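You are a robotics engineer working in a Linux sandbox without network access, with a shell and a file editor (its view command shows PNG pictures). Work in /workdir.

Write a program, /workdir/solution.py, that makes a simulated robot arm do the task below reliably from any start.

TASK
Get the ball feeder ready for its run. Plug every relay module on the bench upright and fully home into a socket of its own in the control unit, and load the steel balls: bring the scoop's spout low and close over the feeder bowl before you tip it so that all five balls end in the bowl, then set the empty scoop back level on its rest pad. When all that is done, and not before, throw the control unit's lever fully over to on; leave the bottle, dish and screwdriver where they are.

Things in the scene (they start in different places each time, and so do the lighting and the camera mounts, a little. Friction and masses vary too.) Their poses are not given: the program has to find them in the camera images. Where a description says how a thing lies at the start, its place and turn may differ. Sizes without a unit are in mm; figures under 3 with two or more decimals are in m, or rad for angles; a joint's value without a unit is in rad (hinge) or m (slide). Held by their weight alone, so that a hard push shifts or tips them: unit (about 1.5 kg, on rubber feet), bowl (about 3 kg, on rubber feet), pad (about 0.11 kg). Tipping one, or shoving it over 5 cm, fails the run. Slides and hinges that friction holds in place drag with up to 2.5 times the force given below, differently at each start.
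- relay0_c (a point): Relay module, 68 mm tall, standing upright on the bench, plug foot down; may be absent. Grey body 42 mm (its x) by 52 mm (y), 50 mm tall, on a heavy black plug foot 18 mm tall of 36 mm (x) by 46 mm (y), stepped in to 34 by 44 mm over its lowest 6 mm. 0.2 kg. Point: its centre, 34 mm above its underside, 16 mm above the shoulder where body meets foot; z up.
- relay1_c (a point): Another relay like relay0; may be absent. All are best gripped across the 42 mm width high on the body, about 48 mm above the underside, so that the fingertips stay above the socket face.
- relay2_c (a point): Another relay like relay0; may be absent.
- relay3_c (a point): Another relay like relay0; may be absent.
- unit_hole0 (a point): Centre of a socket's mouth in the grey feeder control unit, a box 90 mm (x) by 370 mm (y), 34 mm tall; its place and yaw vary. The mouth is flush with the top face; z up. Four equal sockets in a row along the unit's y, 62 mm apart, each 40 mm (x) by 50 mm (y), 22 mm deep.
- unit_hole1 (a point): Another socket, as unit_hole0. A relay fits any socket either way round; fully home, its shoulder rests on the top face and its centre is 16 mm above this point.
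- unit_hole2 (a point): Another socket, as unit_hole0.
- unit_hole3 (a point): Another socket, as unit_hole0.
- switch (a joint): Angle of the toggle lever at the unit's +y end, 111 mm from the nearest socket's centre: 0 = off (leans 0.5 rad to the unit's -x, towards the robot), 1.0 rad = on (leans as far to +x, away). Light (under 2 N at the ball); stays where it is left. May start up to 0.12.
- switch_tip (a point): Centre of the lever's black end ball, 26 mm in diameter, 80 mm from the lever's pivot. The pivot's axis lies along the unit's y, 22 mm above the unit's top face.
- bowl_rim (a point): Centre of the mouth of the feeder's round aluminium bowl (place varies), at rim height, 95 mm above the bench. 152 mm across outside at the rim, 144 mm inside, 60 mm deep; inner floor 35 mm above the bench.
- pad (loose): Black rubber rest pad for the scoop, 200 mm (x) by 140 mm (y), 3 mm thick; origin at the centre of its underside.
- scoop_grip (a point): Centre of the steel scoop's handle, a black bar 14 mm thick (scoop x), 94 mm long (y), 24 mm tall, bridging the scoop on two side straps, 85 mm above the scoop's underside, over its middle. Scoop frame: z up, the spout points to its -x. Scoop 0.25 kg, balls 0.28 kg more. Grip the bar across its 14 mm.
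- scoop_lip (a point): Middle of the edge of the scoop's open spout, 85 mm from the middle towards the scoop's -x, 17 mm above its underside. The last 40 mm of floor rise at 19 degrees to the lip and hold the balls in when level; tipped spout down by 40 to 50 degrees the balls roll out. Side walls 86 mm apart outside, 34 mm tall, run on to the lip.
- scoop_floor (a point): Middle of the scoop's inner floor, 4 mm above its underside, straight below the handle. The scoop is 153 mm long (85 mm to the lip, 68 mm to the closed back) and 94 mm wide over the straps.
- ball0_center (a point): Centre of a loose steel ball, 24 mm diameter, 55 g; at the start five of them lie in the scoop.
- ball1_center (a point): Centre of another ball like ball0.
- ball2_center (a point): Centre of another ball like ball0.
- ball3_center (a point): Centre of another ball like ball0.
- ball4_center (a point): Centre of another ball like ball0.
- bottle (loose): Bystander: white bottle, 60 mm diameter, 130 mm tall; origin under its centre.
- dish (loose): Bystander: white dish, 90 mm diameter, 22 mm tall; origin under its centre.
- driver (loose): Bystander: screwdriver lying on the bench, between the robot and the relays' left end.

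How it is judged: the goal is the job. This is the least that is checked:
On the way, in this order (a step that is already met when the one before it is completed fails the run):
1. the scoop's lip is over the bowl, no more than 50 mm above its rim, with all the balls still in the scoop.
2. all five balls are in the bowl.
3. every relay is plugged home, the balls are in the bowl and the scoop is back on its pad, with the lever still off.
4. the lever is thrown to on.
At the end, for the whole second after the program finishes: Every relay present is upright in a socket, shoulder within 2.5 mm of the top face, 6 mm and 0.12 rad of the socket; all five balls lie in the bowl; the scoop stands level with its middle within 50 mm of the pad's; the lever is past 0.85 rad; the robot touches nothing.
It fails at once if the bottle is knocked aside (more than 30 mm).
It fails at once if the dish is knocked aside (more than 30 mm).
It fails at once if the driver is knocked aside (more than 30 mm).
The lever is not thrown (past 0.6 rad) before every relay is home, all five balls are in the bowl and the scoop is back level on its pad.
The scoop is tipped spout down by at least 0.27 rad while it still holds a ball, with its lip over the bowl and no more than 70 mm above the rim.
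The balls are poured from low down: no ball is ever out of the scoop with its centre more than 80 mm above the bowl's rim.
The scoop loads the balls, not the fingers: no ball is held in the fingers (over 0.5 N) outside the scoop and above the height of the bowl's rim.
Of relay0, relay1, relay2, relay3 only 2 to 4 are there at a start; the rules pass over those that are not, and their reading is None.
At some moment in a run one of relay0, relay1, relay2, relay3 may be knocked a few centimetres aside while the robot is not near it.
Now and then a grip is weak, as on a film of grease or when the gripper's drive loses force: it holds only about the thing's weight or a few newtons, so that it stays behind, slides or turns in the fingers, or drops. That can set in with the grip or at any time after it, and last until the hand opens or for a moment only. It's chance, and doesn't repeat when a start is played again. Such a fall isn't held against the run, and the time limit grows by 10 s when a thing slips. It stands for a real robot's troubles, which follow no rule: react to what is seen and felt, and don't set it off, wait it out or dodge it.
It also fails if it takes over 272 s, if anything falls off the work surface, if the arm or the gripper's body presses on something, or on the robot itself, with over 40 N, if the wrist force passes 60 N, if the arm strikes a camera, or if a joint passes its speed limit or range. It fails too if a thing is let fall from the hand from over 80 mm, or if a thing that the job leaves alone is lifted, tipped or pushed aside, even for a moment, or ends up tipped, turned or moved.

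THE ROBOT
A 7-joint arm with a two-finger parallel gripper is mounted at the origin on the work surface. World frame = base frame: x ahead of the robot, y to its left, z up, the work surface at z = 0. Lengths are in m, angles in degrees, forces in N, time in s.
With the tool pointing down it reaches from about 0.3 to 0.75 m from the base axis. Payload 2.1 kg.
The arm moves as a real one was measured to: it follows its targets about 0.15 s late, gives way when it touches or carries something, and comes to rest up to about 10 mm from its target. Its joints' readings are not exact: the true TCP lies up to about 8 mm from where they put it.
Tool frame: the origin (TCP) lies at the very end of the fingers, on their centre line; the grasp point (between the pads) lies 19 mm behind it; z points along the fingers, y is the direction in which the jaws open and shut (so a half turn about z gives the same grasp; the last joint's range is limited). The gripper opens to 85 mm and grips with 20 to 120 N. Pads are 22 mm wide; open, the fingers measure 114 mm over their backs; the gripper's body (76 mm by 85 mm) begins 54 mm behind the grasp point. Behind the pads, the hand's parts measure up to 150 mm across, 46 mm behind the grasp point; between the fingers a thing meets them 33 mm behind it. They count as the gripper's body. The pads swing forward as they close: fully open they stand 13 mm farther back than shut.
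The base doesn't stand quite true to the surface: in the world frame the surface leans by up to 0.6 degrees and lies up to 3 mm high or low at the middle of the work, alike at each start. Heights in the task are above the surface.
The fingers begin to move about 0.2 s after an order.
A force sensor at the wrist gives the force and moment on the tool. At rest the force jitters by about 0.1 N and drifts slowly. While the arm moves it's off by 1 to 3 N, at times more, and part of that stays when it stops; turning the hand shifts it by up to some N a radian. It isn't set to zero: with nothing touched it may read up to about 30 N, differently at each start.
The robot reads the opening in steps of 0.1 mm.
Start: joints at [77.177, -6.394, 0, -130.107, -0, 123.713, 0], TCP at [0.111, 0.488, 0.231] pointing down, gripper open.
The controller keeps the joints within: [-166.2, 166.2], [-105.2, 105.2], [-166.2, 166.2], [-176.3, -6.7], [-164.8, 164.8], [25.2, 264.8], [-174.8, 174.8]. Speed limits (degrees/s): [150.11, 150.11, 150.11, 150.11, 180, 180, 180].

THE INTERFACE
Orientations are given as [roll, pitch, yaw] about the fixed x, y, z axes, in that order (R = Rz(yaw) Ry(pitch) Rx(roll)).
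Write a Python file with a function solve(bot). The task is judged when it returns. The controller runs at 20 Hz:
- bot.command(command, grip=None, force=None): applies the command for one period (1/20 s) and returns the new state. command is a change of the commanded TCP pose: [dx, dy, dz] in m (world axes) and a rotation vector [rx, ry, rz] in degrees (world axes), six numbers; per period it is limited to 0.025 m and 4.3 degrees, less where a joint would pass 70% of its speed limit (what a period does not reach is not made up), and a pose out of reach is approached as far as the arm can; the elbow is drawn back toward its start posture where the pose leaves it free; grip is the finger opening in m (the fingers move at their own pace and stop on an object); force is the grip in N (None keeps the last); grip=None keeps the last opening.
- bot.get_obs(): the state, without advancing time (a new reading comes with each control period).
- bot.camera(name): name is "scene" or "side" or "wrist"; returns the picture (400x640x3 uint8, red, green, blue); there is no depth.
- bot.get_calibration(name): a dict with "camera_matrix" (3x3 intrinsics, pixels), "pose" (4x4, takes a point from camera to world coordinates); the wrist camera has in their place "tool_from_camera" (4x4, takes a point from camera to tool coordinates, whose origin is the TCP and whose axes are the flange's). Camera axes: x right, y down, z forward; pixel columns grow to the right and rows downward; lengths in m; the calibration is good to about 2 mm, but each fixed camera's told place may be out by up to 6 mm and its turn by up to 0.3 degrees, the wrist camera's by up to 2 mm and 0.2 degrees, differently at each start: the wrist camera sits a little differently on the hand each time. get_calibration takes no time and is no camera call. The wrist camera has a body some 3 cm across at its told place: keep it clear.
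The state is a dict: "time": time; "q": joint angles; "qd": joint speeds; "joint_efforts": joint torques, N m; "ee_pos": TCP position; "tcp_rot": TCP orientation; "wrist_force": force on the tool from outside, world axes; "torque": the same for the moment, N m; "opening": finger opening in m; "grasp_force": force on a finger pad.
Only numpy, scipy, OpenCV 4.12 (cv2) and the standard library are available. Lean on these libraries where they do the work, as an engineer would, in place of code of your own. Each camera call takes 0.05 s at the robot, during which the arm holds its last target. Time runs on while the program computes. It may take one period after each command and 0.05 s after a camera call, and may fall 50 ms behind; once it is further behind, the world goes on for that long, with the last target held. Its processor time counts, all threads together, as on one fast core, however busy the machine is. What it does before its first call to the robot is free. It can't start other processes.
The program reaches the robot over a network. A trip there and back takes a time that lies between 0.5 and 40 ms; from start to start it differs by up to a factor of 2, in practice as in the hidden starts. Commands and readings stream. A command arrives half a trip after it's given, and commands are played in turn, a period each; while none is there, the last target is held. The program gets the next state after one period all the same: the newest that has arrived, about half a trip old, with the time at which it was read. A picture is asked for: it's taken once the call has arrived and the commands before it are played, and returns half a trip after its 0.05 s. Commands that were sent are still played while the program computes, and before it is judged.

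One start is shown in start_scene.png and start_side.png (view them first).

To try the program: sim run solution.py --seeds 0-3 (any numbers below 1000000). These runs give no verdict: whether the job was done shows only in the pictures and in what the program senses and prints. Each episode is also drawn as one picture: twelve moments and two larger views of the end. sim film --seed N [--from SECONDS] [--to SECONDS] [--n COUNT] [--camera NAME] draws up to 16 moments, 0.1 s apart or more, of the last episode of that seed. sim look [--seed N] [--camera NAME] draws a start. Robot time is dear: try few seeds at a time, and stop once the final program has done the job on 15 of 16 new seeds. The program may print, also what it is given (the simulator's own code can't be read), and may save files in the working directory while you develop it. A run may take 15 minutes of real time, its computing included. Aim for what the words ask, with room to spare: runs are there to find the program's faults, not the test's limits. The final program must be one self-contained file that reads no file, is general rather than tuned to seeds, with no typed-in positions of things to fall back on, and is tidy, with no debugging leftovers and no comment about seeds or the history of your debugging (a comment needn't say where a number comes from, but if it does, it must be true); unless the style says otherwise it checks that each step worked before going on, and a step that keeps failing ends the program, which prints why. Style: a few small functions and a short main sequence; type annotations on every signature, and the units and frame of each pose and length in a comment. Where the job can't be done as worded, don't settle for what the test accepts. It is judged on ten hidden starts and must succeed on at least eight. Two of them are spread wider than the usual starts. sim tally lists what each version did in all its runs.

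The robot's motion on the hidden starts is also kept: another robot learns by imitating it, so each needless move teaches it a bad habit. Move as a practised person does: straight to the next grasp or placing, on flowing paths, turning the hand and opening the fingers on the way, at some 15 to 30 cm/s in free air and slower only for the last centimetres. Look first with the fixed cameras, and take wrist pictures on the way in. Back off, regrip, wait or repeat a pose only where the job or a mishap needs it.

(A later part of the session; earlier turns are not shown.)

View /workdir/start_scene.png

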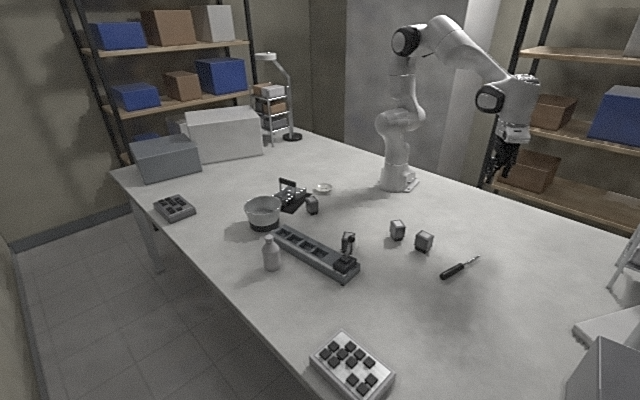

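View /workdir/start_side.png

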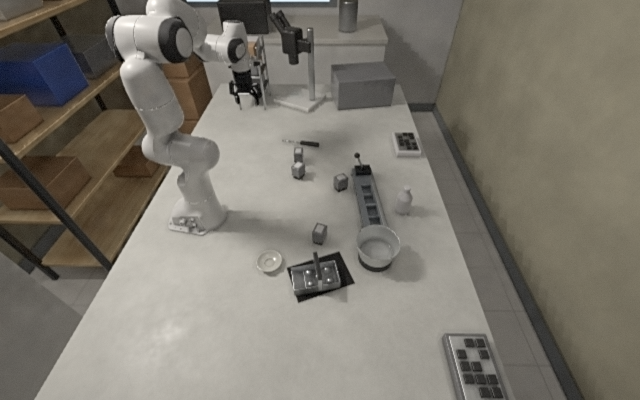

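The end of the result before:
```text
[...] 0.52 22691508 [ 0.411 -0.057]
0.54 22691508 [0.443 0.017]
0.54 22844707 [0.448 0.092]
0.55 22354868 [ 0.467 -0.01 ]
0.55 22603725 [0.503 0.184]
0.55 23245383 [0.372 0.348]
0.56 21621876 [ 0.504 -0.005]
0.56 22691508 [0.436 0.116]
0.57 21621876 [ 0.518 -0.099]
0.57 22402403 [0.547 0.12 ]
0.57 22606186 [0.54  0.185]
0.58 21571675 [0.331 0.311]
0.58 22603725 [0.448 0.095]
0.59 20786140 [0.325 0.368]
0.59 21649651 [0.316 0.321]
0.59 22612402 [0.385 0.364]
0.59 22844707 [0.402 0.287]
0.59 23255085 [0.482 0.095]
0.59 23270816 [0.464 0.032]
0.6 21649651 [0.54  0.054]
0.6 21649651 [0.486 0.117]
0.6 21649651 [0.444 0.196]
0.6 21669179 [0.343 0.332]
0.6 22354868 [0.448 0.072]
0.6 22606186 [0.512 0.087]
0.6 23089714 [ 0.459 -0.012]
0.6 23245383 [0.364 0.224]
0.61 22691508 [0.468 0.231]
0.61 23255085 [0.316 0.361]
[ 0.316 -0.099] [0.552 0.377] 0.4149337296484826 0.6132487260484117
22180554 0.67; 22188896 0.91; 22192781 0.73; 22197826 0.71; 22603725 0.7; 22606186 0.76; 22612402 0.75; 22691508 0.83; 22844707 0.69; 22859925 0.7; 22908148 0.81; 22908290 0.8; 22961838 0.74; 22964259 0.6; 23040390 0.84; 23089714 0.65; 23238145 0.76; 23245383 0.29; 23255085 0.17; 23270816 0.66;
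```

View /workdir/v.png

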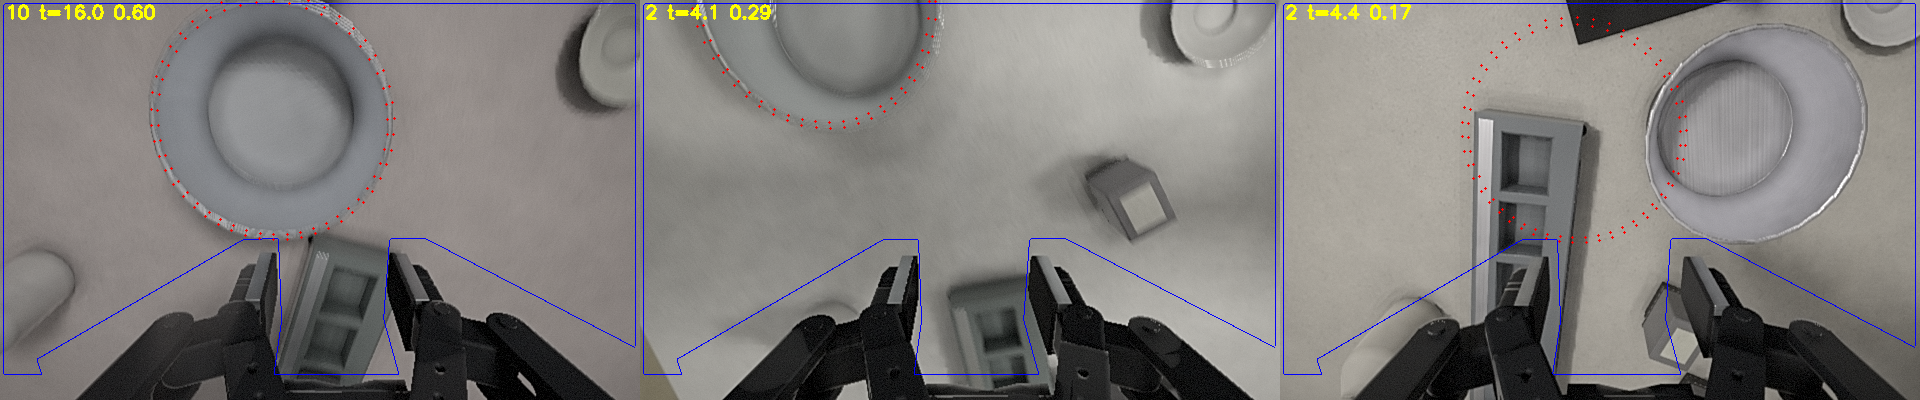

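```bash
cd /workdir && cat > t12.py <<'E'
from t8 import *
import solution as S
from scipy.ndimage import maximum_filter
class R:
    def __init__(s,V): s.V=V
    def look(s,n): return s.V[n=='scene']
ob=S.both; A=[]
for f,vs in starts():
    V=[view(v) for v in vs]
    def b(sc):
        r=ob(sc)
        if r.shape[1]<20:
            k=np.unravel_index(r.argmax(),r.shape); A.append((r[k],sc[0][k],2*r[k]-sc[0][k],sc[0].max(),sc[1].max()))
        return r
    S.both=b; S.survey(R(V)); S.both=ob
A=np.array(sorted(A)); print(A[(A[:,0]>.3)&(A[:,0]<.6)].round(2))
T=A[A[:,0]>.5];F=A[A[:,0]<.5]; print(len(T),T.mean(0),T.min(0),F.max(0), T[:,1:3].max(1).min(), F[:,1:3].max(1).max())
E
python t12.py
```

```text
[[0.3  0.21 0.39 0.26 0.39]
 [0.3  0.34 0.26 0.47 0.33]
 [0.3  0.29 0.32 0.29 0.33]
 [0.3  0.33 0.28 0.35 0.38]
 [0.3  0.14 0.47 0.14 0.47]
 [0.31 0.19 0.42 0.19 0.42]
 [0.31 0.25 0.37 0.28 0.37]
 [0.31 0.3  0.31 0.35 0.35]
 [0.31 0.3  0.32 0.3  0.38]
 [0.31 0.3  0.32 0.31 0.34]
 [0.31 0.27 0.36 0.28 0.37]
 [0.31 0.28 0.34 0.29 0.34]
 [0.32 0.38 0.25 0.4  0.34]
 [0.32 0.36 0.28 0.41 0.37]
 [0.32 0.3  0.35 0.3  0.39]
 [0.32 0.19 0.46 0.19 0.46]
 [0.33 0.29 0.36 0.29 0.36]
 [0.33 0.27 0.38 0.3  0.41]
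 [0.33 0.31 0.34 0.34 0.4 ]
 [0.33 0.26 0.41 0.26 0.41]
 [0.34 0.24 0.43 0.31 0.51]
 [0.34 0.29 0.38 0.31 0.39]
 [0.34 0.19 0.5  0.29 0.53]
 [0.35 0.26 0.43 0.27 0.43]
 [0.36 0.35 0.37 0.35 0.37]
 [0.37 0.39 0.36 0.4  0.43]
 [0.39 0.39 0.38 0.39 0.41]
 [0.4  0.34 0.46 0.34 0.46]
 [0.44 0.4  0.48 0.4  0.48]
 [0.52 0.63 0.41 0.64 0.5 ]
 [0.54 0.34 0.73 0.44 0.73]
 [0.54 0.51 0.57 0.57 0.58]
 [0.55 0.39 0.7  0.45 0.75]
 [0.55 0.66 0.44 0.66 0.48]
 [0.55 0.61 0.49 0.66 0.58]
 [0.56 0.41 0.71 0.41 0.71]
 [0.56 0.51 0.62 0.55 0.68]
 [0.57 0.43 0.7  0.47 0.72]
 [0.57 0.62 0.52 0.67 0.52]
 [0.57 0.57 0.57 0.58 0.57]
 [0.58 0.54 0.62 0.6  0.66]
 [0.58 0.67 0.49 0.72 0.6 ]
 [0.59 0.65 0.53 0.65 0.53]
 [0.59 0.47 0.71 0.51 0.71]
 [0.59 0.64 0.54 0.65 0.56]
 [0.59 0.61 0.57 0.65 0.57]
 [0.59 0.69 0.5  0.69 0.54]
 [0.59 0.68 0.51 0.73 0.64]
 [0.6  0.5  0.69 0.5  0.72]
 [0.6  0.51 0.68 0.53 0.68]
 [0.6  0.52 0.67 0.52 0.72]
 [0.6  0.66 0.54 0.68 0.54]]
77 [0.637 0.612 0.661 0.636 0.687] [0.521 0.34  0.408 0.408 0.481] [0.439 0.436 0.514 0.47  0.534] 0.5714318 0.5136626
```

```bash
cd /workdir && cp solution.py v2_solution.py && python - <<'E'
exec(open('ed.py').read())
rep('''KNOB = circle(13.5, 0, -1, 24)
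''','''KNOB = circle(13.5, 0, -1, 24)
UNIT_FROM_AFAR = np.vstack([UNIT[::2], KNOB + (-0.034, 0.152, 0.128, 0, 0)])  # the lever at off
''')
rep("[UNIT[::2]] * 2","[UNIT_FROM_AFAR] * 2")
rep('''        layer, xy, score = local.best(both([relay_scores(v, local, yaws) for v in views]))
        if score > 0.45:
            found.append(pose((*xy, 0), yaws[layer]))
    return found
''','''        each = [relay_scores(view, local, yaws) for view in views]
        layer, xy, score = local.best(both(each))
        if score > 0.48 or np.max(each) > 0.62:  # it may be hidden from one camera
            found.append(pose((*xy, 0), yaws[layer]))
    return found[:len(SOCKET_Y)]
''')
rep("self.width - 0.006:","self.width - 0.010:")
rep('''    robot.move(at_height(rest, rest[2] + margin), CAREFUL)
    robot.settle(0.015)
    robot.press(at_height(rest, rest[2] - 0.012), CREEP, 6.0)
''','''    if not robot.press(at_height(rest, rest[2] + margin), CAREFUL, 10.0, 0.015):
        robot.press(at_height(rest, rest[2] - 0.012), CREEP, 6.0)
''')
rep('''    scene.filled.append(socket_holding(scene, relay))

''','''    scene.filled.append(socket_holding(scene, relay))


def plug_relays(robot: Robot, scene: Scene) -> None:
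    """Plug in all the loose relays."""
    for _ in range(3 * len(scene.loose)):
        retry(robot, scene, plug_relay)
        if not scene.loose:
            return
    raise Failure("a relay cannot be stood where it can be gripped")

''')
rep('''        while scene.loose:
            retry(robot, scene, plug_relay)
''','''        plug_relays(robot, scene)
''')
rep('''def sight_scoop(robot''','''def sight_bowl(robot: Robot, scene: Scene, goal: Array) -> None:
    """Refine the bowl's pose from a wrist picture on the way to the goal, or failing that from a halt above it."""
    guess = pose((*scene.bowl[:2, 3], scene.unit[2, 3]))
    bowl, share = locate(look_in_passing(robot, guess[:2, 3], goal), BOWL, guess, 0.025, 0)
    if share < 0.4:
        robot.move(down((guess[0, 3], guess[1, 3] + 0.04, 0.2), np.pi / 2))
        robot.settle(0.005)
        bowl, share = locate(robot.look(), BOWL, guess, 0.08, 0)
    if share < 0.4:
        raise Failure("cannot make out the bowl")
    scene.bowl = pose(bowl[:3, 3])


def sight_scoop(robot''')
between("        guess = pose((*scene.bowl[:2, 3], scene.unit[2, 3]))\n        bowl, share","        robot.move(above)\n        robot.move(at_height(above, 0.17)","        sight_bowl(robot, scene, above)\n")
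rep("pose((*scene.pad[:2, 3], guess[2, 3]), yaw_of","pose((*scene.pad[:2, 3], scene.unit[2, 3]), yaw_of")
rep('''def load_balls(robot''','''def on_pad(scene: Scene, scoop: Array) -> bool:
    """Whether a scoop at this pose stands level in the middle of the pad."""
    rise = scoop[2, 3] - scene.pad[2, 3] - PAD_TOP
    return bool(scoop[2, 2] > 0.995 and distance(scoop, scene.pad) < 0.03 and abs(rise) < 0.012)


def load_balls(robot''')
rep('''    sight_scoop(robot, scene, again)
''','''    sight_scoop(robot, scene, again)
    if scene.poured and on_pad(scene, scene.scoop):
        return
''')
rep("share < 0.4 or distance(scoop, scene.pad) > 0.03 or abs(scoop[2, 3] - scene.pad[2, 3] - PAD_TOP) > 0.012:","share < 0.4 or not on_pad(scene, scoop):")
save()
E
cat > each.sh <<'E'
#!/bin/bash
# one tally line per seed
cd /workdir
for s in "$@"; do (cat solution.py hooks.py $INJ; echo "# $s") > dev_$s.py; sim run dev_$s.py --seeds $s > out_$s.txt 2>&1; rm dev_$s.py; done
E
chmod +x each.sh; ./each.sh 27 28; cat out_27.txt out_28.txt; sim tally | tail -3
```

```text
seed 27: ran (36.07 s, 0.75 s of it while the program computed)
  peaks (forces smoothed over 0.04 s; joint_speed as a share of its limit): {'wrist_N': 12.63, 'joint_speed': 0.51}
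  printed:
    0.10 find_relays 2
    2.65 locate RELAY [447.1 346.7   2.2] y96.2 t0.0 s0.97 d[3. 3. 2.]
    2.65 standing_grasp h34 w42 o62
    4.81 locate_held LABEL d[-1.1 -1.1 -0.5] s1.00
    6.81 locate_held LABEL d[-1.2 -1.3 -0.5] s1.00
    6.81 locate UNIT [627.5 172.2  -0.1] y-1.6 t0.1 s0.70 d[12.  2. -0.]
    8.21 press True [0.4 0.3 8.4]
    8.56 locate LABEL [627.8 214.1  18.4] y178.7 t0.3 s1.00 d[-3. -1. -0.]
    8.56 seated [-0.9  0.9  2.6]
    9.96 locate RELAY [509.   30.7   2.7] y135.4 t0.0 s0.95 d[6. 2. 3.]
    9.96 standing_grasp h34 w42 o62
    11.96 locate_held LABEL d[ 1.2 -1.1 -0.6] s1.00
    13.06 locate_held LABEL d[ 1.1 -1.2 -0.5] s1.00
    13.06 locate UNIT [627.5 171.4   2.7] y-1.8 t0.1 s0.76 d[ 0. -1.  3.]
    14.51 press True [0.3 0.6 4.8]
    14.86 locate LABEL [627.4 151.9  18.4] y178.2 t0.0 s1.00 d[-1.  2. -0.]
    14.86 seated [ 0.5  1.4 -0.4]
    16.51 locate BOWL [ 607.9 -157.5    2.7] y0.0 t0.0 s0.78 d[ 8. -3. -0.]
    17.42 locate SCOOP_ON_PAD [ 514.9 -290.     5.7] y-23.2 t0.3 s0.88 d[20. -0.  3.]
    17.42 locate PAD [ 501.  -298.    -0.3] y-18.5 t0.2 s0.93 d[ 6. -8. -3.]
    19.87 locate_held SCOOP d[ 4.2 -2.2  3.5] s0.73
    20.92 locate_held SCOOP d[ 4.1 -2.1  4.1] s0.86
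    26.97 press True [ 2.1  1.5 12.3]
    27.37 locate SCOOP_ON_PAD [ 501.6 -296.4    5.8] y-16.7 t0.1 s0.71 d[-2.  0. -1.]
    28.97 count_balls 5
    33.77 press False [-2.3 -0.4  1.2]
    saved data/r_23805451.pkl
seed 27 drawn, picture: /workdir/pics/film_46_27.png
1 run
seed 28: ran (48.26 s, 1.24 s of it while the program computed)
  peaks (forces smoothed over 0.04 s; joint_speed as a share of its limit): {'wrist_N': 9.66, 'joint_speed': 0.49}
  printed:
    0.10 find_relays 4
    2.98 locate RELAY [409.2 306.    2.2] y5.8 t0.0 s0.97 d[ 6. -1.  2.]
    2.98 standing_grasp h34 w42 o62
    4.98 locate_held LABEL d[ 1.6  1.  -0.1] s1.00
    5.73 SLACK 32
    6.08 locate_held LABEL d[1.8 0.9 4.6] s1.00
    6.08 locate UNIT [581.7 147.6   2.1] y-5.9 t0.2 s0.82 d[ 7. -2.  2.]
    7.48 press True [0.2 0.7 5.1]
    7.84 locate LABEL [585.8 188.1  18.3] y-5.6 t0.1 s1.00 d[ 1.  0. -4.]
    7.84 seated [-0.2 -0.3  0.3]
    9.14 locate RELAY [403.9 150.5   1.6] y139.7 t0.0 s0.97 d[ 5. -2.  2.]
    9.14 standing_grasp h34 w42 o62
    11.14 locate_held LABEL d[ 1.4  0.9 -0.7] s1.00
    12.29 locate_held LABEL d[ 1.4  0.8 -0.9] s1.00
    12.29 locate UNIT [582.6 146.7   2.8] y-6.0 t0.2 s0.82 d[ 1. -1.  1.]
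    13.79 press True [0.7 0.5 4.5]
    14.14 locate LABEL [581.3 127.   18. ] y173.7 t0.0 s1.00 d[1. 2. 0.]
    14.14 seated [ 0.9  1.1 -0.8]
    15.34 locate RELAY [438.5  62.    1.8] y138.5 t0.0 s0.93 d[ 7. -6.  2.]
    15.34 standing_grasp h34 w42 o62
    17.34 locate_held LABEL d[ 1.6  0.8 -0.4] s1.00
    18.34 locate_held LABEL d[ 1.4  0.7 -0.8] s1.00
    18.34 locate UNIT [583.5 147.    2.4] y-5.9 t0.1 s0.81 d[ 1.  0. -0.]
    19.79 press True [ 0.7 -0.2  5.1]
    20.14 locate LABEL [576.   64.8  18.3] y174.1 t0.1 s1.00 d[1. 2. 0.]
    20.14 seated [ 1.1  0.3 -0.2]
    21.49 locate RELAY [ 560.3 -111.9    3.1] y111.9 t0.0 s0.88 d[ 5. -4.  3.]
    21.49 standing_grasp h34 w42 o62
    23.49 locate_held LABEL d[ 0.6  1.  -0.6] s1.00
    24.80 locate_held LABEL d[ 0.5  0.9 -0.6] s1.00
    24.80 locate UNIT [585.3 145.9   1.9] y-6.4 t0.1 s0.97 d[ 2. -1. -1.]
    26.25 press True [1.1 0.4 5.9]
    26.60 locate LABEL [570.2   3.   18.7] y173.7 t0.1 s1.00 d[1. 1. 0.]
    26.60 seated [1.1 1.2 0.8]
    27.65 locate BOWL [419.2 -89.3   0.7] y0.3 t0.4 s0.77 d[ 4. -4. -1.]
    29.00 locate SCOOP_ON_PAD [ 470.2 -364.8    8.5] y22.6 t0.6 s0.96 d[ 20. -15.   6.]
    29.00 locate PAD [ 454.9 -357.7   -0.4] y27.9 t0.4 s0.97 d[ 5. -8. -2.]
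    31.50 locate_held SCOOP d[ 6.1 -0.3  6.3] s0.92
    33.05 locate_held SCOOP d[3.5 1.  3.2] s0.71
    39.60 press True [ 0.7 -0.3 12.1]
    40.00 locate SCOOP_ON_PAD [ 456.6 -359.5    5.9] y28.0 t0.8 s0.69 d[ 1. -1. -3.]
    42.00 count_balls 5
    45.95 press True [-4.   0.3  2.5]
    saved data/r_23895581.pkl
seed 28 drawn, picture: /workdir/pics/film_47_28.png
1 run
version 11, dev_27.py: 1 runs, on seeds 27; peak wrist force 13 N, highest fall 75 mm, largest shift of a thing to be left alone 0 mm
version 12, dev_28.py: 1 runs, on seeds 28; peak wrist force 10 N, highest fall 51 mm, largest shift of a thing to be left alone 0 mm
The program as it stands hasn't run.
```

```bash
cd /workdir && cat > t13.py <<'E'
from show import *
import glob,sys
np.set_printoptions(precision=0,suppress=True,linewidth=200)
for f in sorted(glob.glob('data/r_*.pkl')):
    if f[-12:-4]<sys.argv[1]: continue
    L=load(f)
    B=[x for x in L['fits'] if len(x[1])==96]
    H=[x for x in L['fits'] if len(x[1])==len(S.SCOOP) and not x[1][:,4].any()]
    st=[s for s in L['steps'] if s['opening']<.02 and s['grasp_force']>1 and abs(s['hand'][3]-np.pi)+abs(s['hand'][4])>.1]
    if not B or not H or not st: continue
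    bowl=B[-1][3]; n=H[-1][0]; h=max([x for x in H if x[0]==n],key=lambda x:x[4]); held=np.linalg.inv(L['views'][n]['tool'])@h[3]
    o=[]
    for s in st:
        T=S.hand_pose(s['hand'])@held; a=np.arcsin(T[2,0]); lip=S.apply(T,S.LIP)-bowl[:3,3]
        o.append((s['time'],a,lip[2]-.095,np.hypot(*lip[:2]),s['wrist_force'][2],s['grasp_force']))
    o=np.array(o); k=o[:,1].argmax(); o=o[:k+1]
    A=np.array([.2,.3,.4,.5,.6,.7,.8])
    print(f[-12:-4],'lip',np.interp(A,o[:,1],o[:,2])*1e3,'r',np.interp(A,o[:,1],o[:,3])*1e3,'Fz*10',(np.interp(A,o[:,1],o[:,4])-o[0,4])*10,'g%.0f'%o[:,5].min(),[n for n in L['notes'] if 'SLACK' in n])
E
python t13.py 22180000; sim film --seed 27 --from 21.6 --to 24.0 --n 12 --camera side
```

```text
22844707 lip [28. 23. 21. 20. 18. 16. 14.] r [22. 21. 21. 19. 20. 21. 21.] Fz*10 [-4. -2. 12. 23. 23. 26. 27.] g58 []
22859925 lip [25. 20. 20. 17. 15. 14. 12.] r [23. 22. 23. 21. 22. 22. 23.] Fz*10 [15. 19. 31. 35. 34. 40. 33.] g60 []
22908148 lip [27. 23. 21. 20. 18. 16. 16.] r [23. 23. 23. 22. 21. 23. 22.] Fz*10 [ 3.  0. 13. 25. 33. 31. 24.] g58 ['6.94 SLACK 27']
22908290 lip [27. 22. 23. 19. 17. 15. 13.] r [22. 21. 22. 19. 21. 21. 21.] Fz*10 [ 4.  2. 24. 21. 30. 23. 20.] g59 ['6.69 SLACK 44']
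22961838 lip [27. 22. 21. 19. 17. 15. 14.] r [22. 22. 22. 19. 20. 21. 21.] Fz*10 [ 7. -2. 11. 16. 22. 21. 17.] g58 ['12.80 SLACK 46']
22964259 lip [27. 22. 21. 21. 17. 15. 14.] r [22. 22. 22. 22. 20. 20. 20.] Fz*10 [ 1. -2. 19. 31. 33. 31. 25.] g58 []
23040390 lip [28. 23. 23. 19. 17. 15. 13.] r [20. 20. 21. 18. 19. 21. 22.] Fz*10 [ 6.  9. 35. 32. 32. 32. 35.] g58 []
23089714 lip [24. 21. 20. 19. 15. 13. 13.] r [23. 22. 23. 23. 21. 21. 21.] Fz*10 [-12.  -3.  18.  21.  17.  21.  16.] g58 ['30.12 SLACK 22']
23238145 lip [26. 22. 20. 18. 17. 15. 12.] r [21. 21. 22. 20. 20. 23. 24.] Fz*10 [ 9. 10. 26. 40. 33. 36. 40.] g9 ['10.88 SLACK 0']
23245383 lip [-123. -123. -123. -123. -123. -123. -123.] r [94. 94. 94. 94. 94. 94. 94.] Fz*10 [0. 0. 0. 0. 0. 0. 0.] g58 ['11.00 SLACK 0']
23255085 lip [-127. -126. -123. -116. -112. -105.  -95.] r [ 79.  94. 108. 122. 133. 146. 157.] Fz*10 [-1. -1. 18. 26. 30. 36. 30.] g2 ['11.43 SLACK 1']
23270816 lip [21. 18. 15. 16. 14. 12. 12.] r [25. 26. 26. 26. 26. 27. 27.] Fz*10 [-3. -4. -3. 19. 20. 17. 12.] g63 ['7.38 SLACK 18']
23805451 lip [22. 19. 18. 17. 13. 11. 11.] r [21. 21. 22. 22. 20. 21. 20.] Fz*10 [ 6.  4. 24. 32. 32. 30. 31.] g58 []
23895581 lip [22. 18. 15. 15. 13. 11.  9.] r [23. 22. 23. 21. 22. 24. 27.] Fz*10 [-2. -6.  4. 25. 23. 25. 19.] g59 ['5.73 SLACK 32']
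picture: /workdir/pics/part_2_27.png
```

View /workdir/pics/part_2_27.png

```bash
cd /workdir && sim film --seed 27 --from 22.2 --to 23.7 --n 16 --camera wrist; sim film --help
```

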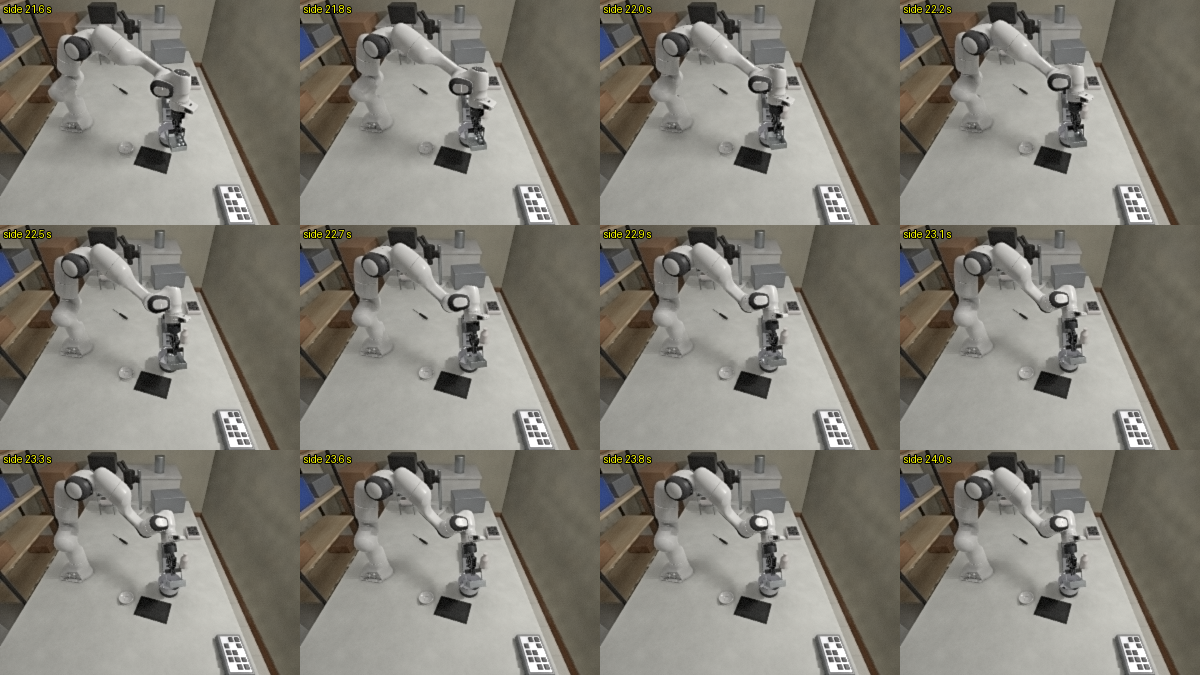

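```text
picture: /workdir/pics/part_3_27.png
usage: sim film [-h] [--seed SEED] [--from START] [--to STOP] [--n N]
                [--camera CAMERA]

options:
  -h, --help       show this help message and exit
  --seed SEED
  --from START
  --to STOP
  --n N
  --camera CAMERA
```

View /workdir/pics/part_3_27.png

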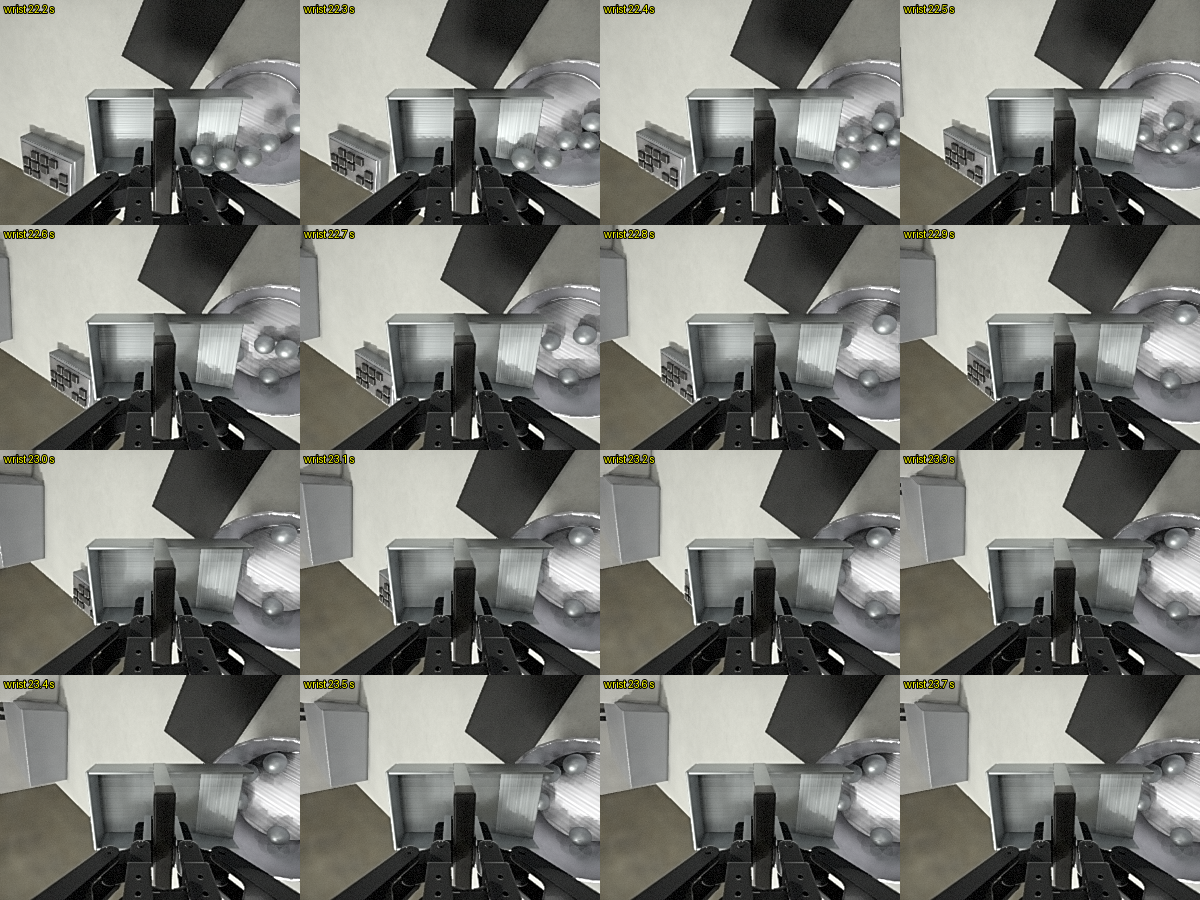

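```bash
cd /workdir && python - <<'E'
exec(open('ed.py').read())
rep('''        lip = (0.022, 0, BOWL_RIM + np.interp(angle, (0, 0.4, 0.82), (0.035, 0.021, 0.014)))
''','''        # The lip sinks as the tilt lifts the underside off the rim, so the balls fall as little as can be.
        lip = (0.010, 0, BOWL_RIM + np.interp(angle, (0, 0.14, 0.27, 0.41), (0.032, 0.018, 0.010, 0.004)))
''')
save()
E
./each.sh 29 30 31; grep -hv "LABEL\|standing_grasp\|seated\|RELAY" out_29.txt out_30.txt out_31.txt; sim tally | tail -4; python t13.py 23900000
```

```text
seed 29: ran (51.87 s, 0.79 s of it while the program computed)
  peaks (forces smoothed over 0.04 s; joint_speed as a share of its limit): {'wrist_N': 12.77, 'joint_speed': 0.51}
  printed:
    0.10 find_relays 3
    9.03 press True [ 0.   0.3 14.4]
    14.84 locate UNIT [659.   89.2   3.4] y-2.7 t0.1 s0.87 d[9. 4. 3.]
    16.29 press True [0.2 0.7 5.3]
    20.99 locate UNIT [659.9  88.3   3.6] y-2.8 t0.1 s0.87 d[ 1. -1.  0.]
    22.39 press True [ 0.5 -0.1  5.2]
    27.05 locate UNIT [660.5  88.2   3.6] y-2.7 t0.2 s0.93 d[ 1. -0.  0.]
    28.75 press True [1.1 1.1 4.9]
    30.65 locate BOWL [ 447.9 -202.2    2.8] y0.0 t0.0 s0.84 d[ 3. -2. -1.]
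    31.60 locate SCOOP_ON_PAD [ 480.6 -369.6    8.6] y1.2 t0.3 s0.95 d[16.  5.  6.]
    31.60 locate PAD [ 467.9 -382.7    0.6] y11.7 t0.3 s0.79 d[ 3. -8. -3.]
    34.05 locate_held SCOOP d[ 5.2 -1.2  4.5] s0.74
    35.50 locate_held SCOOP d[-3.7  0.3  2. ] s0.87
    42.00 press True [ 1.1  0.3 12.3]
    42.40 locate SCOOP_ON_PAD [ 468.  -379.3    8.4] y12.0 t0.6 s0.80 d[-1.  3. -1.]
    44.06 count_balls 4
    44.91 count_balls 5
    49.56 press True [-2.9 -0.3  1.5]
    saved data/r_24081943.pkl
seed 29 drawn, picture: /workdir/pics/film_48_29.png
1 run
seed 30: ran (43.79 s, 1.07 s of it while the program computed)
  peaks (forces smoothed over 0.04 s; joint_speed as a share of its limit): {'wrist_N': 12.66, 'joint_speed': 0.54}
  printed:
    0.10 find_relays 3
    4.92 SLACK 51
    6.08 locate UNIT [548.2 238.3   1. ] y2.0 t0.1 s1.00 d[8. 8. 1.]
    7.78 press True [-0.8  0.4  6.4]
    13.03 locate UNIT [548.6 237.5   0.7] y1.7 t0.2 s0.99 d[ 0. -1. -0.]
    14.48 press True [0.5 0.7 6. ]
    19.68 locate UNIT [549.4 237.5   0.1] y1.7 t0.2 s0.95 d[ 1. -0. -1.]
    21.08 press True [0.9 1.  6.6]
    23.29 locate BOWL [ 475.1 -178.7    1.2] y0.1 t0.0 s0.67 d[ 0. -4.  1.]
    24.19 locate SCOOP_ON_PAD [ 470.1 -347.7    7.1] y20.7 t0.4 s0.92 d[15. -3.  4.]
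    24.19 locate PAD [ 457.1 -346.8   -2.2] y11.5 t0.5 s0.97 d[ 2. -2. -2.]
    26.64 locate_held SCOOP d[ 5.8 -0.1  1.4] s0.94
    28.29 locate_held SCOOP d[3.1 0.  1.5] s0.86
    34.84 press True [ 0.7  0.2 12.2]
    35.24 locate SCOOP_ON_PAD [ 457.  -344.     5.4] y11.9 t0.4 s0.77 d[-1.  3. -2.]
    36.89 count_balls 6
    41.54 press True [-3.4 -0.2  1.9]
    saved data/r_24168235.pkl
seed 30 drawn, picture: /workdir/pics/film_49_30.png
1 run
seed 31: ran (37.24 s, 1.07 s of it while the program computed)
  peaks (forces smoothed over 0.04 s; joint_speed as a share of its limit): {'wrist_N': 8.3, 'joint_speed': 0.51}
  printed:
    0.10 find_relays 2
    7.17 locate UNIT [648.3  38.4   4.1] y-0.0 t0.1 s0.84 d[13.  3.  4.]
    8.68 press True [-0.  1.  5.]
    13.78 locate UNIT [648.9  38.    3.7] y0.2 t0.1 s0.76 d[ 1. -0. -0.]
    15.23 press True [0.5 1.6 5.5]
    16.83 locate BOWL [446.3 -89.8   1.2] y0.1 t0.1 s0.69 d[11.  5. -3.]
    18.28 locate SCOOP_ON_PAD [ 493.8 -379.9    9.2] y16.6 t0.5 s0.86 d[ 19. -10.   6.]
    18.28 locate PAD [ 483.3 -375.4    0.9] y30.5 t0.3 s1.00 d[ 8. -5. -3.]
    20.68 locate_held SCOOP d[ 3.7 -1.8  4.2] s0.65
    22.23 locate_held SCOOP d[ 3.2 -1.8  3.4] s0.67
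    28.73 press True [ 0.8 -0.6 12.6]
    29.13 locate SCOOP_ON_PAD [ 482.7 -378.8    7.8] y31.0 t0.7 s0.76 d[-2. -2. -3.]
    31.14 count_balls 5
    34.94 press False [-1.6 -0.3  0.9]
    saved data/r_24235201.pkl
seed 31 drawn, picture: /workdir/pics/film_50_31.png
1 run
version 13, dev_29.py: 1 runs, on seeds 29; peak wrist force 13 N, highest fall 33 mm, largest shift of a thing to be left alone 0 mm
version 14, dev_30.py: 1 runs, on seeds 30; peak wrist force 13 N, highest fall 60 mm, largest shift of a thing to be left alone 0 mm
version 15, dev_31.py: 1 runs, on seeds 31; peak wrist force 8 N, highest fall 40 mm, largest shift of a thing to be left alone 0 mm
The program as it stands hasn't run.
24081943 lip [12.  6.  4.  3.  2.  2.  3.] r [12. 12. 11. 10. 11. 12. 12.] Fz*10 [-3. -0. 26. 29. 34. 31. 34.] g58 []
24168235 lip [13.  6.  4.  4.  3.  3.  3.] r [11. 11. 11.  9. 10. 10. 11.] Fz*10 [ 6.  3. 18. 27. 27. 26. 31.] g59 ['4.92 SLACK 51']
24235201 lip [ -3.  -9. -13. -13. -11. -11.  -9.] r [13. 14. 15. 15. 18. 22. 23.] Fz*10 [ 2. -0.  2. 20. 29. 25. 28.] g58 []
```

```bash
cd /workdir && head -32 out_29.txt; python sh2.py 24081943:2.8,5,7,9.5,44.06,44.91 24168235:36.89 24235201:22.23,31.14
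```

View /workdir/v.png

```text
seed 29: ran (51.87 s, 0.79 s of it while the program computed)
  peaks (forces smoothed over 0.04 s; joint_speed as a share of its limit): {'wrist_N': 12.77, 'joint_speed': 0.51}
  printed:
    0.10 find_relays 3
    3.23 locate RELAY [552.8 220.6   2.9] y27.9 t0.0 s0.93 d[5. 5. 3.]
    3.23 standing_grasp h34 w52 o62
    9.03 press True [ 0.   0.3 14.4]
    11.38 locate RELAY [352.3 195.4   3. ] y47.8 t0.0 s0.91 d[2. 0. 3.]
    11.38 standing_grasp h34 w42 o62
    13.39 locate_held LABEL d[ 1.3 -0.1 -1.5] s1.00
    14.84 locate_held LABEL d[ 1.7 -0.3 -0.4] s1.00
    14.84 locate UNIT [659.   89.2   3.4] y-2.7 t0.1 s0.87 d[9. 4. 3.]
    16.29 press True [0.2 0.7 5.3]
    16.64 locate LABEL [660.9 131.2  19.9] y-3.0 t0.1 s1.00 d[-0.  2.  1.]
    16.64 seated [0.1 1.1 0.6]
    17.89 locate RELAY [502.9 110.9   3. ] y-5.8 t0.0 s0.95 d[ 6. -0.  3.]
    17.89 standing_grasp h34 w42 o62
    19.94 locate_held LABEL d[ 1.9 -0.5 -0.8] s1.00
    20.99 locate_held LABEL d[ 2.  -0.5 -0.7] s1.00
    20.99 locate UNIT [659.9  88.3   3.6] y-2.8 t0.1 s0.87 d[ 1. -1.  0.]
    22.39 press True [ 0.5 -0.1  5.2]
    22.74 locate LABEL [658.3  69.1  19.2] y-2.5 t0.2 s0.97 d[-2.  4. -0.]
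    22.74 seated [-0.6  1.7 -0.5]
    24.04 locate RELAY [530.9 -63.7   4.4] y22.6 t0.1 s0.90 d[ 6. -1.  4.]
    24.04 standing_grasp h34 w42 o62
    26.05 locate_held LABEL d[ 1.1 -0.1 -0.2] s1.00
    27.05 locate_held LABEL d[ 1.2 -0.4  0.3] s1.00
    27.05 locate UNIT [660.5  88.2   3.6] y-2.7 t0.2 s0.93 d[ 1. -0.  0.]
    28.75 press True [1.1 1.1 4.9]
    29.10 locate LABEL [657.3   6.6  19.9] y-2.3 t0.1 s1.00 d[-1.  1. -0.]
    29.10 seated [0.8 1.3 0. ]
    30.65 locate BOWL [ 447.9 -202.2    2.8] y0.0 t0.0 s0.84 d[ 3. -2. -1.]
```

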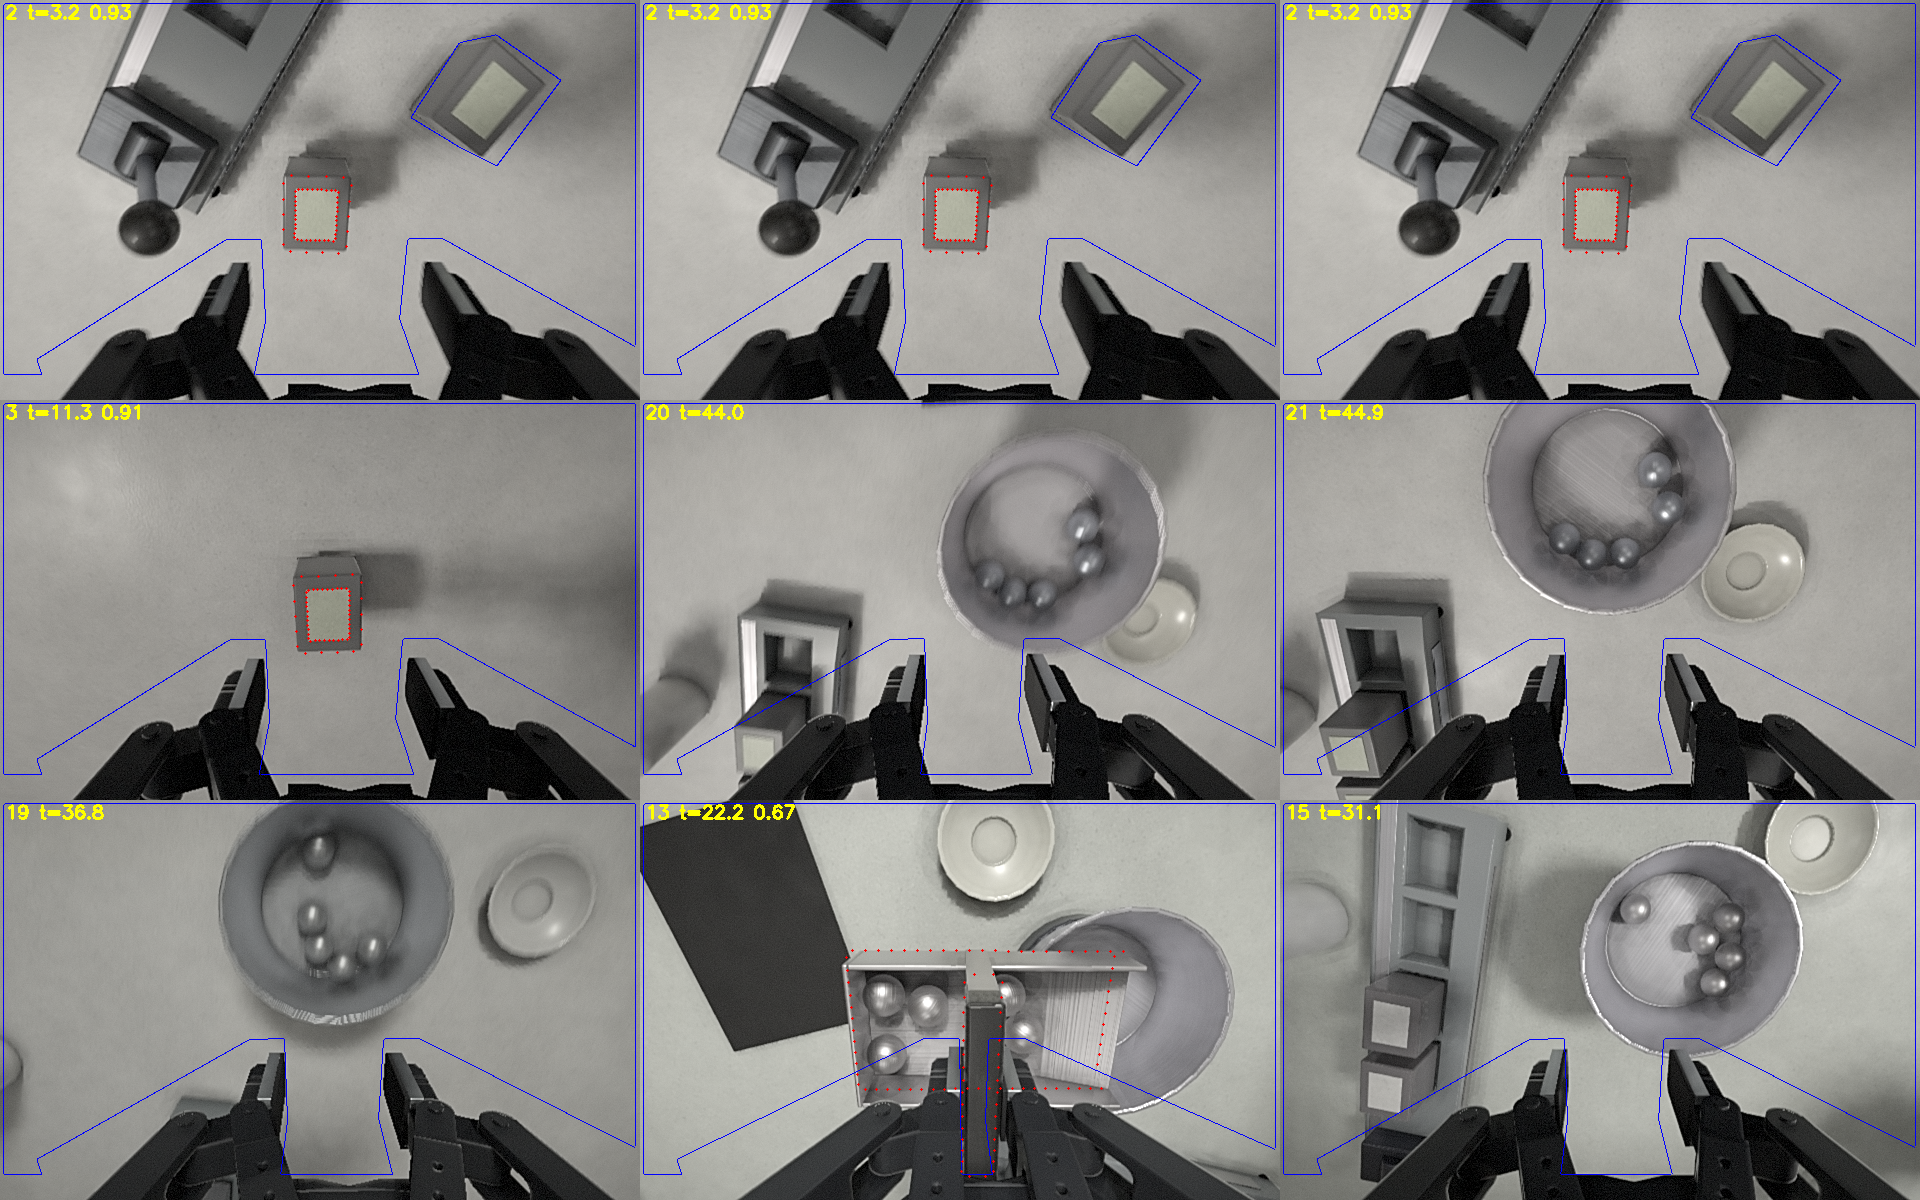

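```bash
cd /workdir && python - <<'E'
exec(open('ed.py').read())
rep("np.linspace(robot.aim, hover, 20), RELAY_WIDTH, 0.025","np.linspace(robot.aim, hover, 20), robot.width, 0.025")
rep("robot.release(RELAY_WIDTH + 0.014)","robot.release(robot.width + 0.014)")
rep('''            if not standing or width != RELAY_WIDTH:
''','''            # Held by its length, a relay leaves the fingers no room next to one that is plugged in.
            if not standing or (width == RELAY_LENGTH and scene.filled):
''')
save()
E
sed -i 's/def _g(s,w,f):/def _g(s,w):/; s/_grip(s,w,f)/_grip(s,w)/; s/left=3/left=2/; s/width+.006/width+.004/' inj_relay.py
cat > inj_short.py <<'E'
def load_balls(*a): raise Failure('test end')
E
INJ=inj_short.py ./each.sh 29; INJ=inj_relay.py ./each.sh 7 8 9; cat out_29.txt; grep -hv "locate_held\|seated\|locate UNIT" out_7.txt out_8.txt out_9.txt; sim tally | tail -5
```

```text
seed 29: ran (23.87 s, 0.57 s of it while the program computed)
  peaks (forces smoothed over 0.04 s; joint_speed as a share of its limit): {'wrist_N': 11.92, 'joint_speed': 0.41}
  printed:
    0.10 find_relays 3
    3.07 locate RELAY [552.8 220.6   2.9] y27.8 t0.0 s0.91 d[5. 5. 3.]
    3.07 standing_grasp h34 w52 o62
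    6.12 locate_held LABEL d[ 2.  -0.1  0.4] s1.00
    7.58 locate_held LABEL d[ 0.5 -0.2 -1.3] s1.00
    7.58 locate UNIT [653.   88.3   2.3] y0.6 t0.3 s0.41 d[3. 3. 2.]
    8.53 press True [ 0.4  0.9 27.5]
    9.07 locate_held LABEL d[0.3 0.1 0. ] s1.00
    9.07 locate UNIT [653.   88.3   3.4] y0.7 t0.3 s0.49 d[3. 3. 3.]
    12.28 press True [ 0.5  1.2 27.6]
    12.88 locate_held LABEL d[0.5 0.2 0. ] s1.00
    12.88 locate UNIT [657.9  87.4   2.7] y-2.8 t0.4 s0.88 d[8. 2. 3.]
    13.93 press True [-0.1 -0.2 18.8]
    14.53 locate_held LABEL d[0.4 0.1 0.2] s1.00
    14.53 locate UNIT [657.9  87.7   3.5] y-2.9 t0.3 s0.88 d[-0.  0.  1.]
    17.93 press True [-0.5  0.3 17.8]
    18.57 locate_held LABEL d[0.1 0.  0.2] s1.00
    18.57 locate UNIT [654.   88.4   3.9] y0.3 t0.4 s0.43 d[-4.  1.  0.]
    21.98 press True [ 0.8  0.3 17.6]
    Stopped: a relay will not go into its socket.
    saved data/r_24337298.pkl
seed 29 drawn, picture: /workdir/pics/film_51_29.png
1 run
seed 7: ran (42.73 s, 2.07 s of it while the program computed)
  peaks (forces smoothed over 0.04 s; joint_speed as a share of its limit): {'wrist_N': 55.17, 'joint_speed': 0.69}
  printed:
    0.10 find_relays 3
    3.03 locate RELAY [342.7 310.8   3.3] y85.6 t0.0 s1.00 d[12. -1.  3.]
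    3.03 standing_grasp h34 w42 o62
    5.38 INJECT [0.35  0.303 0.184]
    5.63 SLACK 0
    plug_relay: the fingers lost their hold
    7.29 locate RELAY [578.1 189.4  16.6] y-5.6 t2.6 s0.50 d[119. -42.   1.]
    7.29 locate_lying [492.7 296.8  16.2] y57.7 t77.4 s0.96
    13.74 press True [ 0.7  1.5 24.3]
    16.24 locate RELAY [483.6 347.5   2.8] y122.8 t0.0 s0.91 d[-1.  3.  3.]
    16.24 standing_grasp h34 w42 o62
    18.29 INJECT [0.484 0.348 0.121]
    18.54 SLACK 0
    plug_relay: the fingers lost their hold
    20.39 locate RELAY [614.5 245.3  23.2] y-92.8 t6.5 s0.55 d[ 97. -50.   7.]
    20.39 locate_lying [587.1 240.9   9.8] y-3.8 t77.5 s0.78
    22.08 press True [-46.9   0.5  16.5]
    plug_relay: the fingers ran into something
    24.83 locate RELAY [623.6 243.7  20.2] y84.8 t1.1 s0.71 d[-78. -45.   4.]
    24.83 locate_lying [652.  238.8  14.8] y86.4 t77.5 s0.73
    plug_relay: the fingers got no firm hold
    32.03 locate RELAY [629.7 226.3  19.8] y-81.0 t5.4 s0.48 d[-97. -46.   4.]
    32.03 locate_lying [606.9 241.7  13.1] y-9.4 t77.3 s0.69
    34.09 press True [-13.1   1.7  18.3]
    plug_relay: the fingers got no firm hold
    37.44 locate RELAY [613.7 224.4  28.3] y82.9 t2.2 s0.62 d[ 12. -21.  12.]
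    37.44 locate_lying [630.2 241.4  23.7] y178.7 t77.5 s0.68
    38.47 locate RELAY [622.9 226.  -19.7] y-77.9 t0.9 s0.74 d[ 19. -98. -36.]
    38.47 locate_lying [571.9 249.9  17.8] y-5.6 t77.5 s0.66
    39.91 locate RELAY [617.1 127.2  20.8] y-95.4 t7.3 s0.47 d[ 14. -36.   5.]
    39.91 locate_lying [599.9 228.1  45.4] y-5.4 t77.5 s0.81
    41.43 press True [-31.4   0.   13.9]
    plug_relay: the fingers ran into something
    Stopped: plug_relay went wrong 5 times.
    saved data/r_24462250.pkl
seed 7 drawn, picture: /workdir/pics/film_52_7.png
1 run
seed 8: ran (30.94 s, 0.97 s of it while the program computed)
  peaks (forces smoothed over 0.04 s; joint_speed as a share of its limit): {'wrist_N': 16.52, 'joint_speed': 0.63}
  printed:
    0.10 find_relays 2
    2.77 locate RELAY [430.  104.2   3.9] y108.6 t0.0 s0.98 d[3. 4. 4.]
    2.77 standing_grasp h34 w42 o62
    4.62 INJECT [0.429 0.105 0.062]
    4.88 SLACK 0
    plug_relay: the fingers lost their hold
    6.58 locate RELAY [589.2 113.5  23.6] y5.6 t2.0 s0.42 d[97.  3.  8.]
    6.58 locate_lying [499.5  87.2  17.5] y-47.8 t77.5 s0.84
    12.82 press True [ 1.1  0.2 15.7]
    15.32 locate RELAY [480.  345.5   3.6] y-55.9 t0.1 s0.98 d[ 0. -4.  4.]
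    15.32 standing_grasp h34 w42 o62
    17.32 INJECT [0.479 0.347 0.107]
    17.57 SLACK 0
    plug_relay: the fingers lost their hold
    19.32 locate RELAY [567.3 278.5  21.1] y-40.9 t4.0 s0.50 d[ 59. -31.   5.]
    19.32 locate_lying [545.4 302.5  18.2] y-42.5 t77.5 s0.83
    20.77 press True [ 23.9 -14.7  60.8]
    plug_relay: the fingers ran into something
    22.32 locate RELAY [652.7 248.2  18.6] y5.2 t10.1 s0.71 d[109. -57.   3.]
    22.32 locate_lying [545.7 302.7  17.3] y-42.5 t77.6 s0.87
    23.76 press True [ 27.4 -17.4  58.9]
    plug_relay: the fingers ran into something
    25.37 locate RELAY [646.5 253.1  15.5] y3.5 t3.2 s0.76 d[102. -53.  -0.]
    25.37 locate_lying [545.6 302.5  16.6] y-42.5 t77.6 s0.82
    26.70 press True [ 18.6 -13.6  69.7]
    plug_relay: the fingers ran into something
    28.20 locate RELAY [645.4 251.3  16.6] y4.8 t4.3 s0.74 d[101. -53.   1.]
    28.20 locate_lying [545.7 302.6  17.1] y-42.6 t77.6 s0.86
    29.64 press True [ 27.7 -17.7  58.9]
    plug_relay: the fingers ran into something
    Stopped: plug_relay went wrong 5 times.
    saved data/r_24547442.pkl
seed 8 drawn, picture: /workdir/pics/film_53_8.png
1 run
seed 9: ran (33.57 s, 1.2 s of it while the program computed)
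  peaks (forces smoothed over 0.04 s; joint_speed as a share of its limit): {'wrist_N': 25.85, 'joint_speed': 0.71}
  printed:
    0.10 find_relays 2
    3.16 locate RELAY [459.7  69.2   2.4] y62.6 t0.0 s0.93 d[12. -3.  2.]
    3.16 standing_grasp h34 w42 o62
    5.31 INJECT [0.477 0.087 0.124]
    5.56 SLACK 0
    plug_relay: the fingers lost their hold
    7.07 locate RELAY [530.2 117.4   6.6] y40.2 t2.9 s0.98 d[-44. -52.  -9.]
    7.97 locate RELAY [529.3 118.4   3.6] y40.1 t0.1 s0.93 d[-1.  1. -3.]
    7.97 standing_grasp h34 w42 o62
    12.07 press True [-0.5  0.2  3.9]
    12.42 locate LABEL [625.8 208.1  18.6] y4.3 t0.1 s1.00 d[-1.  1. -1.]
    14.07 locate RELAY [476.9 -19.    3.1] y74.0 t0.0 s0.97 d[10. -9.  3.]
    14.07 standing_grasp h34 w42 o62
    16.77 INJECT [ 0.476 -0.018  0.045]
    17.02 SLACK 0
    plug_relay: the fingers lost their hold
    19.62 locate RELAY [465.4 -80.5  23.6] y65.0 t1.3 s0.47 d[-12. -67.   8.]
    19.62 locate_lying [471.8 -52.3  18.9] y-116.5 t77.5 s0.79
    21.23 press True [-13.6 -22.7  64.9]
    plug_relay: the fingers ran into something
    22.33 locate RELAY [465.7 -91.2  20.1] y-24.7 t0.4 s0.47 d[ -5. -41.   4.]
    22.33 locate_lying [471.7 -53.9  20.6] y-116.7 t77.6 s0.81
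    23.73 press True [-12.4 -24.3  63. ]
    plug_relay: the fingers ran into something
    24.83 locate RELAY [465.2 -90.   23.5] y-24.5 t1.7 s0.38 d[ -6. -39.   8.]
    24.83 locate_lying [ 489.  -104.    29.5] y65.5 t77.5 s0.76
    27.37 press True [-1.9  0.7 14.5]
    plug_relay: the fingers got no firm hold
    31.22 locate RELAY [479.7 -86.9  26. ] y-53.1 t0.3 s0.66 d[-5. 19. 10.]
    31.22 locate_lying [504.  -45.3  23.7] y-141.7 t77.7 s0.78
    32.27 press True [-19.3 -16.8  60.5]
    plug_relay: the fingers ran into something
    Stopped: plug_relay went wrong 5 times.
    saved data/r_24653373.pkl
seed 9 drawn, picture: /workdir/pics/film_54_9.png
1 run
version 16, dev_29.py: 1 runs, on seeds 29; peak wrist force 12 N, highest fall 0 mm, largest shift of a thing to be left alone 0 mm
version 17, dev_7.py: 1 runs, on seeds 7; peak wrist force 55 N, highest fall 125 mm, largest shift of a thing to be left alone 33 mm
version 18, dev_8.py: 1 runs, on seeds 8; peak wrist force 16 N, highest fall 80 mm, largest shift of a thing to be left alone 0 mm
version 19, dev_9.py: 1 runs, on seeds 9; peak wrist force 26 N, highest fall 67 mm, largest shift of a thing to be left alone 0 mm
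The program as it stands hasn't run.
```

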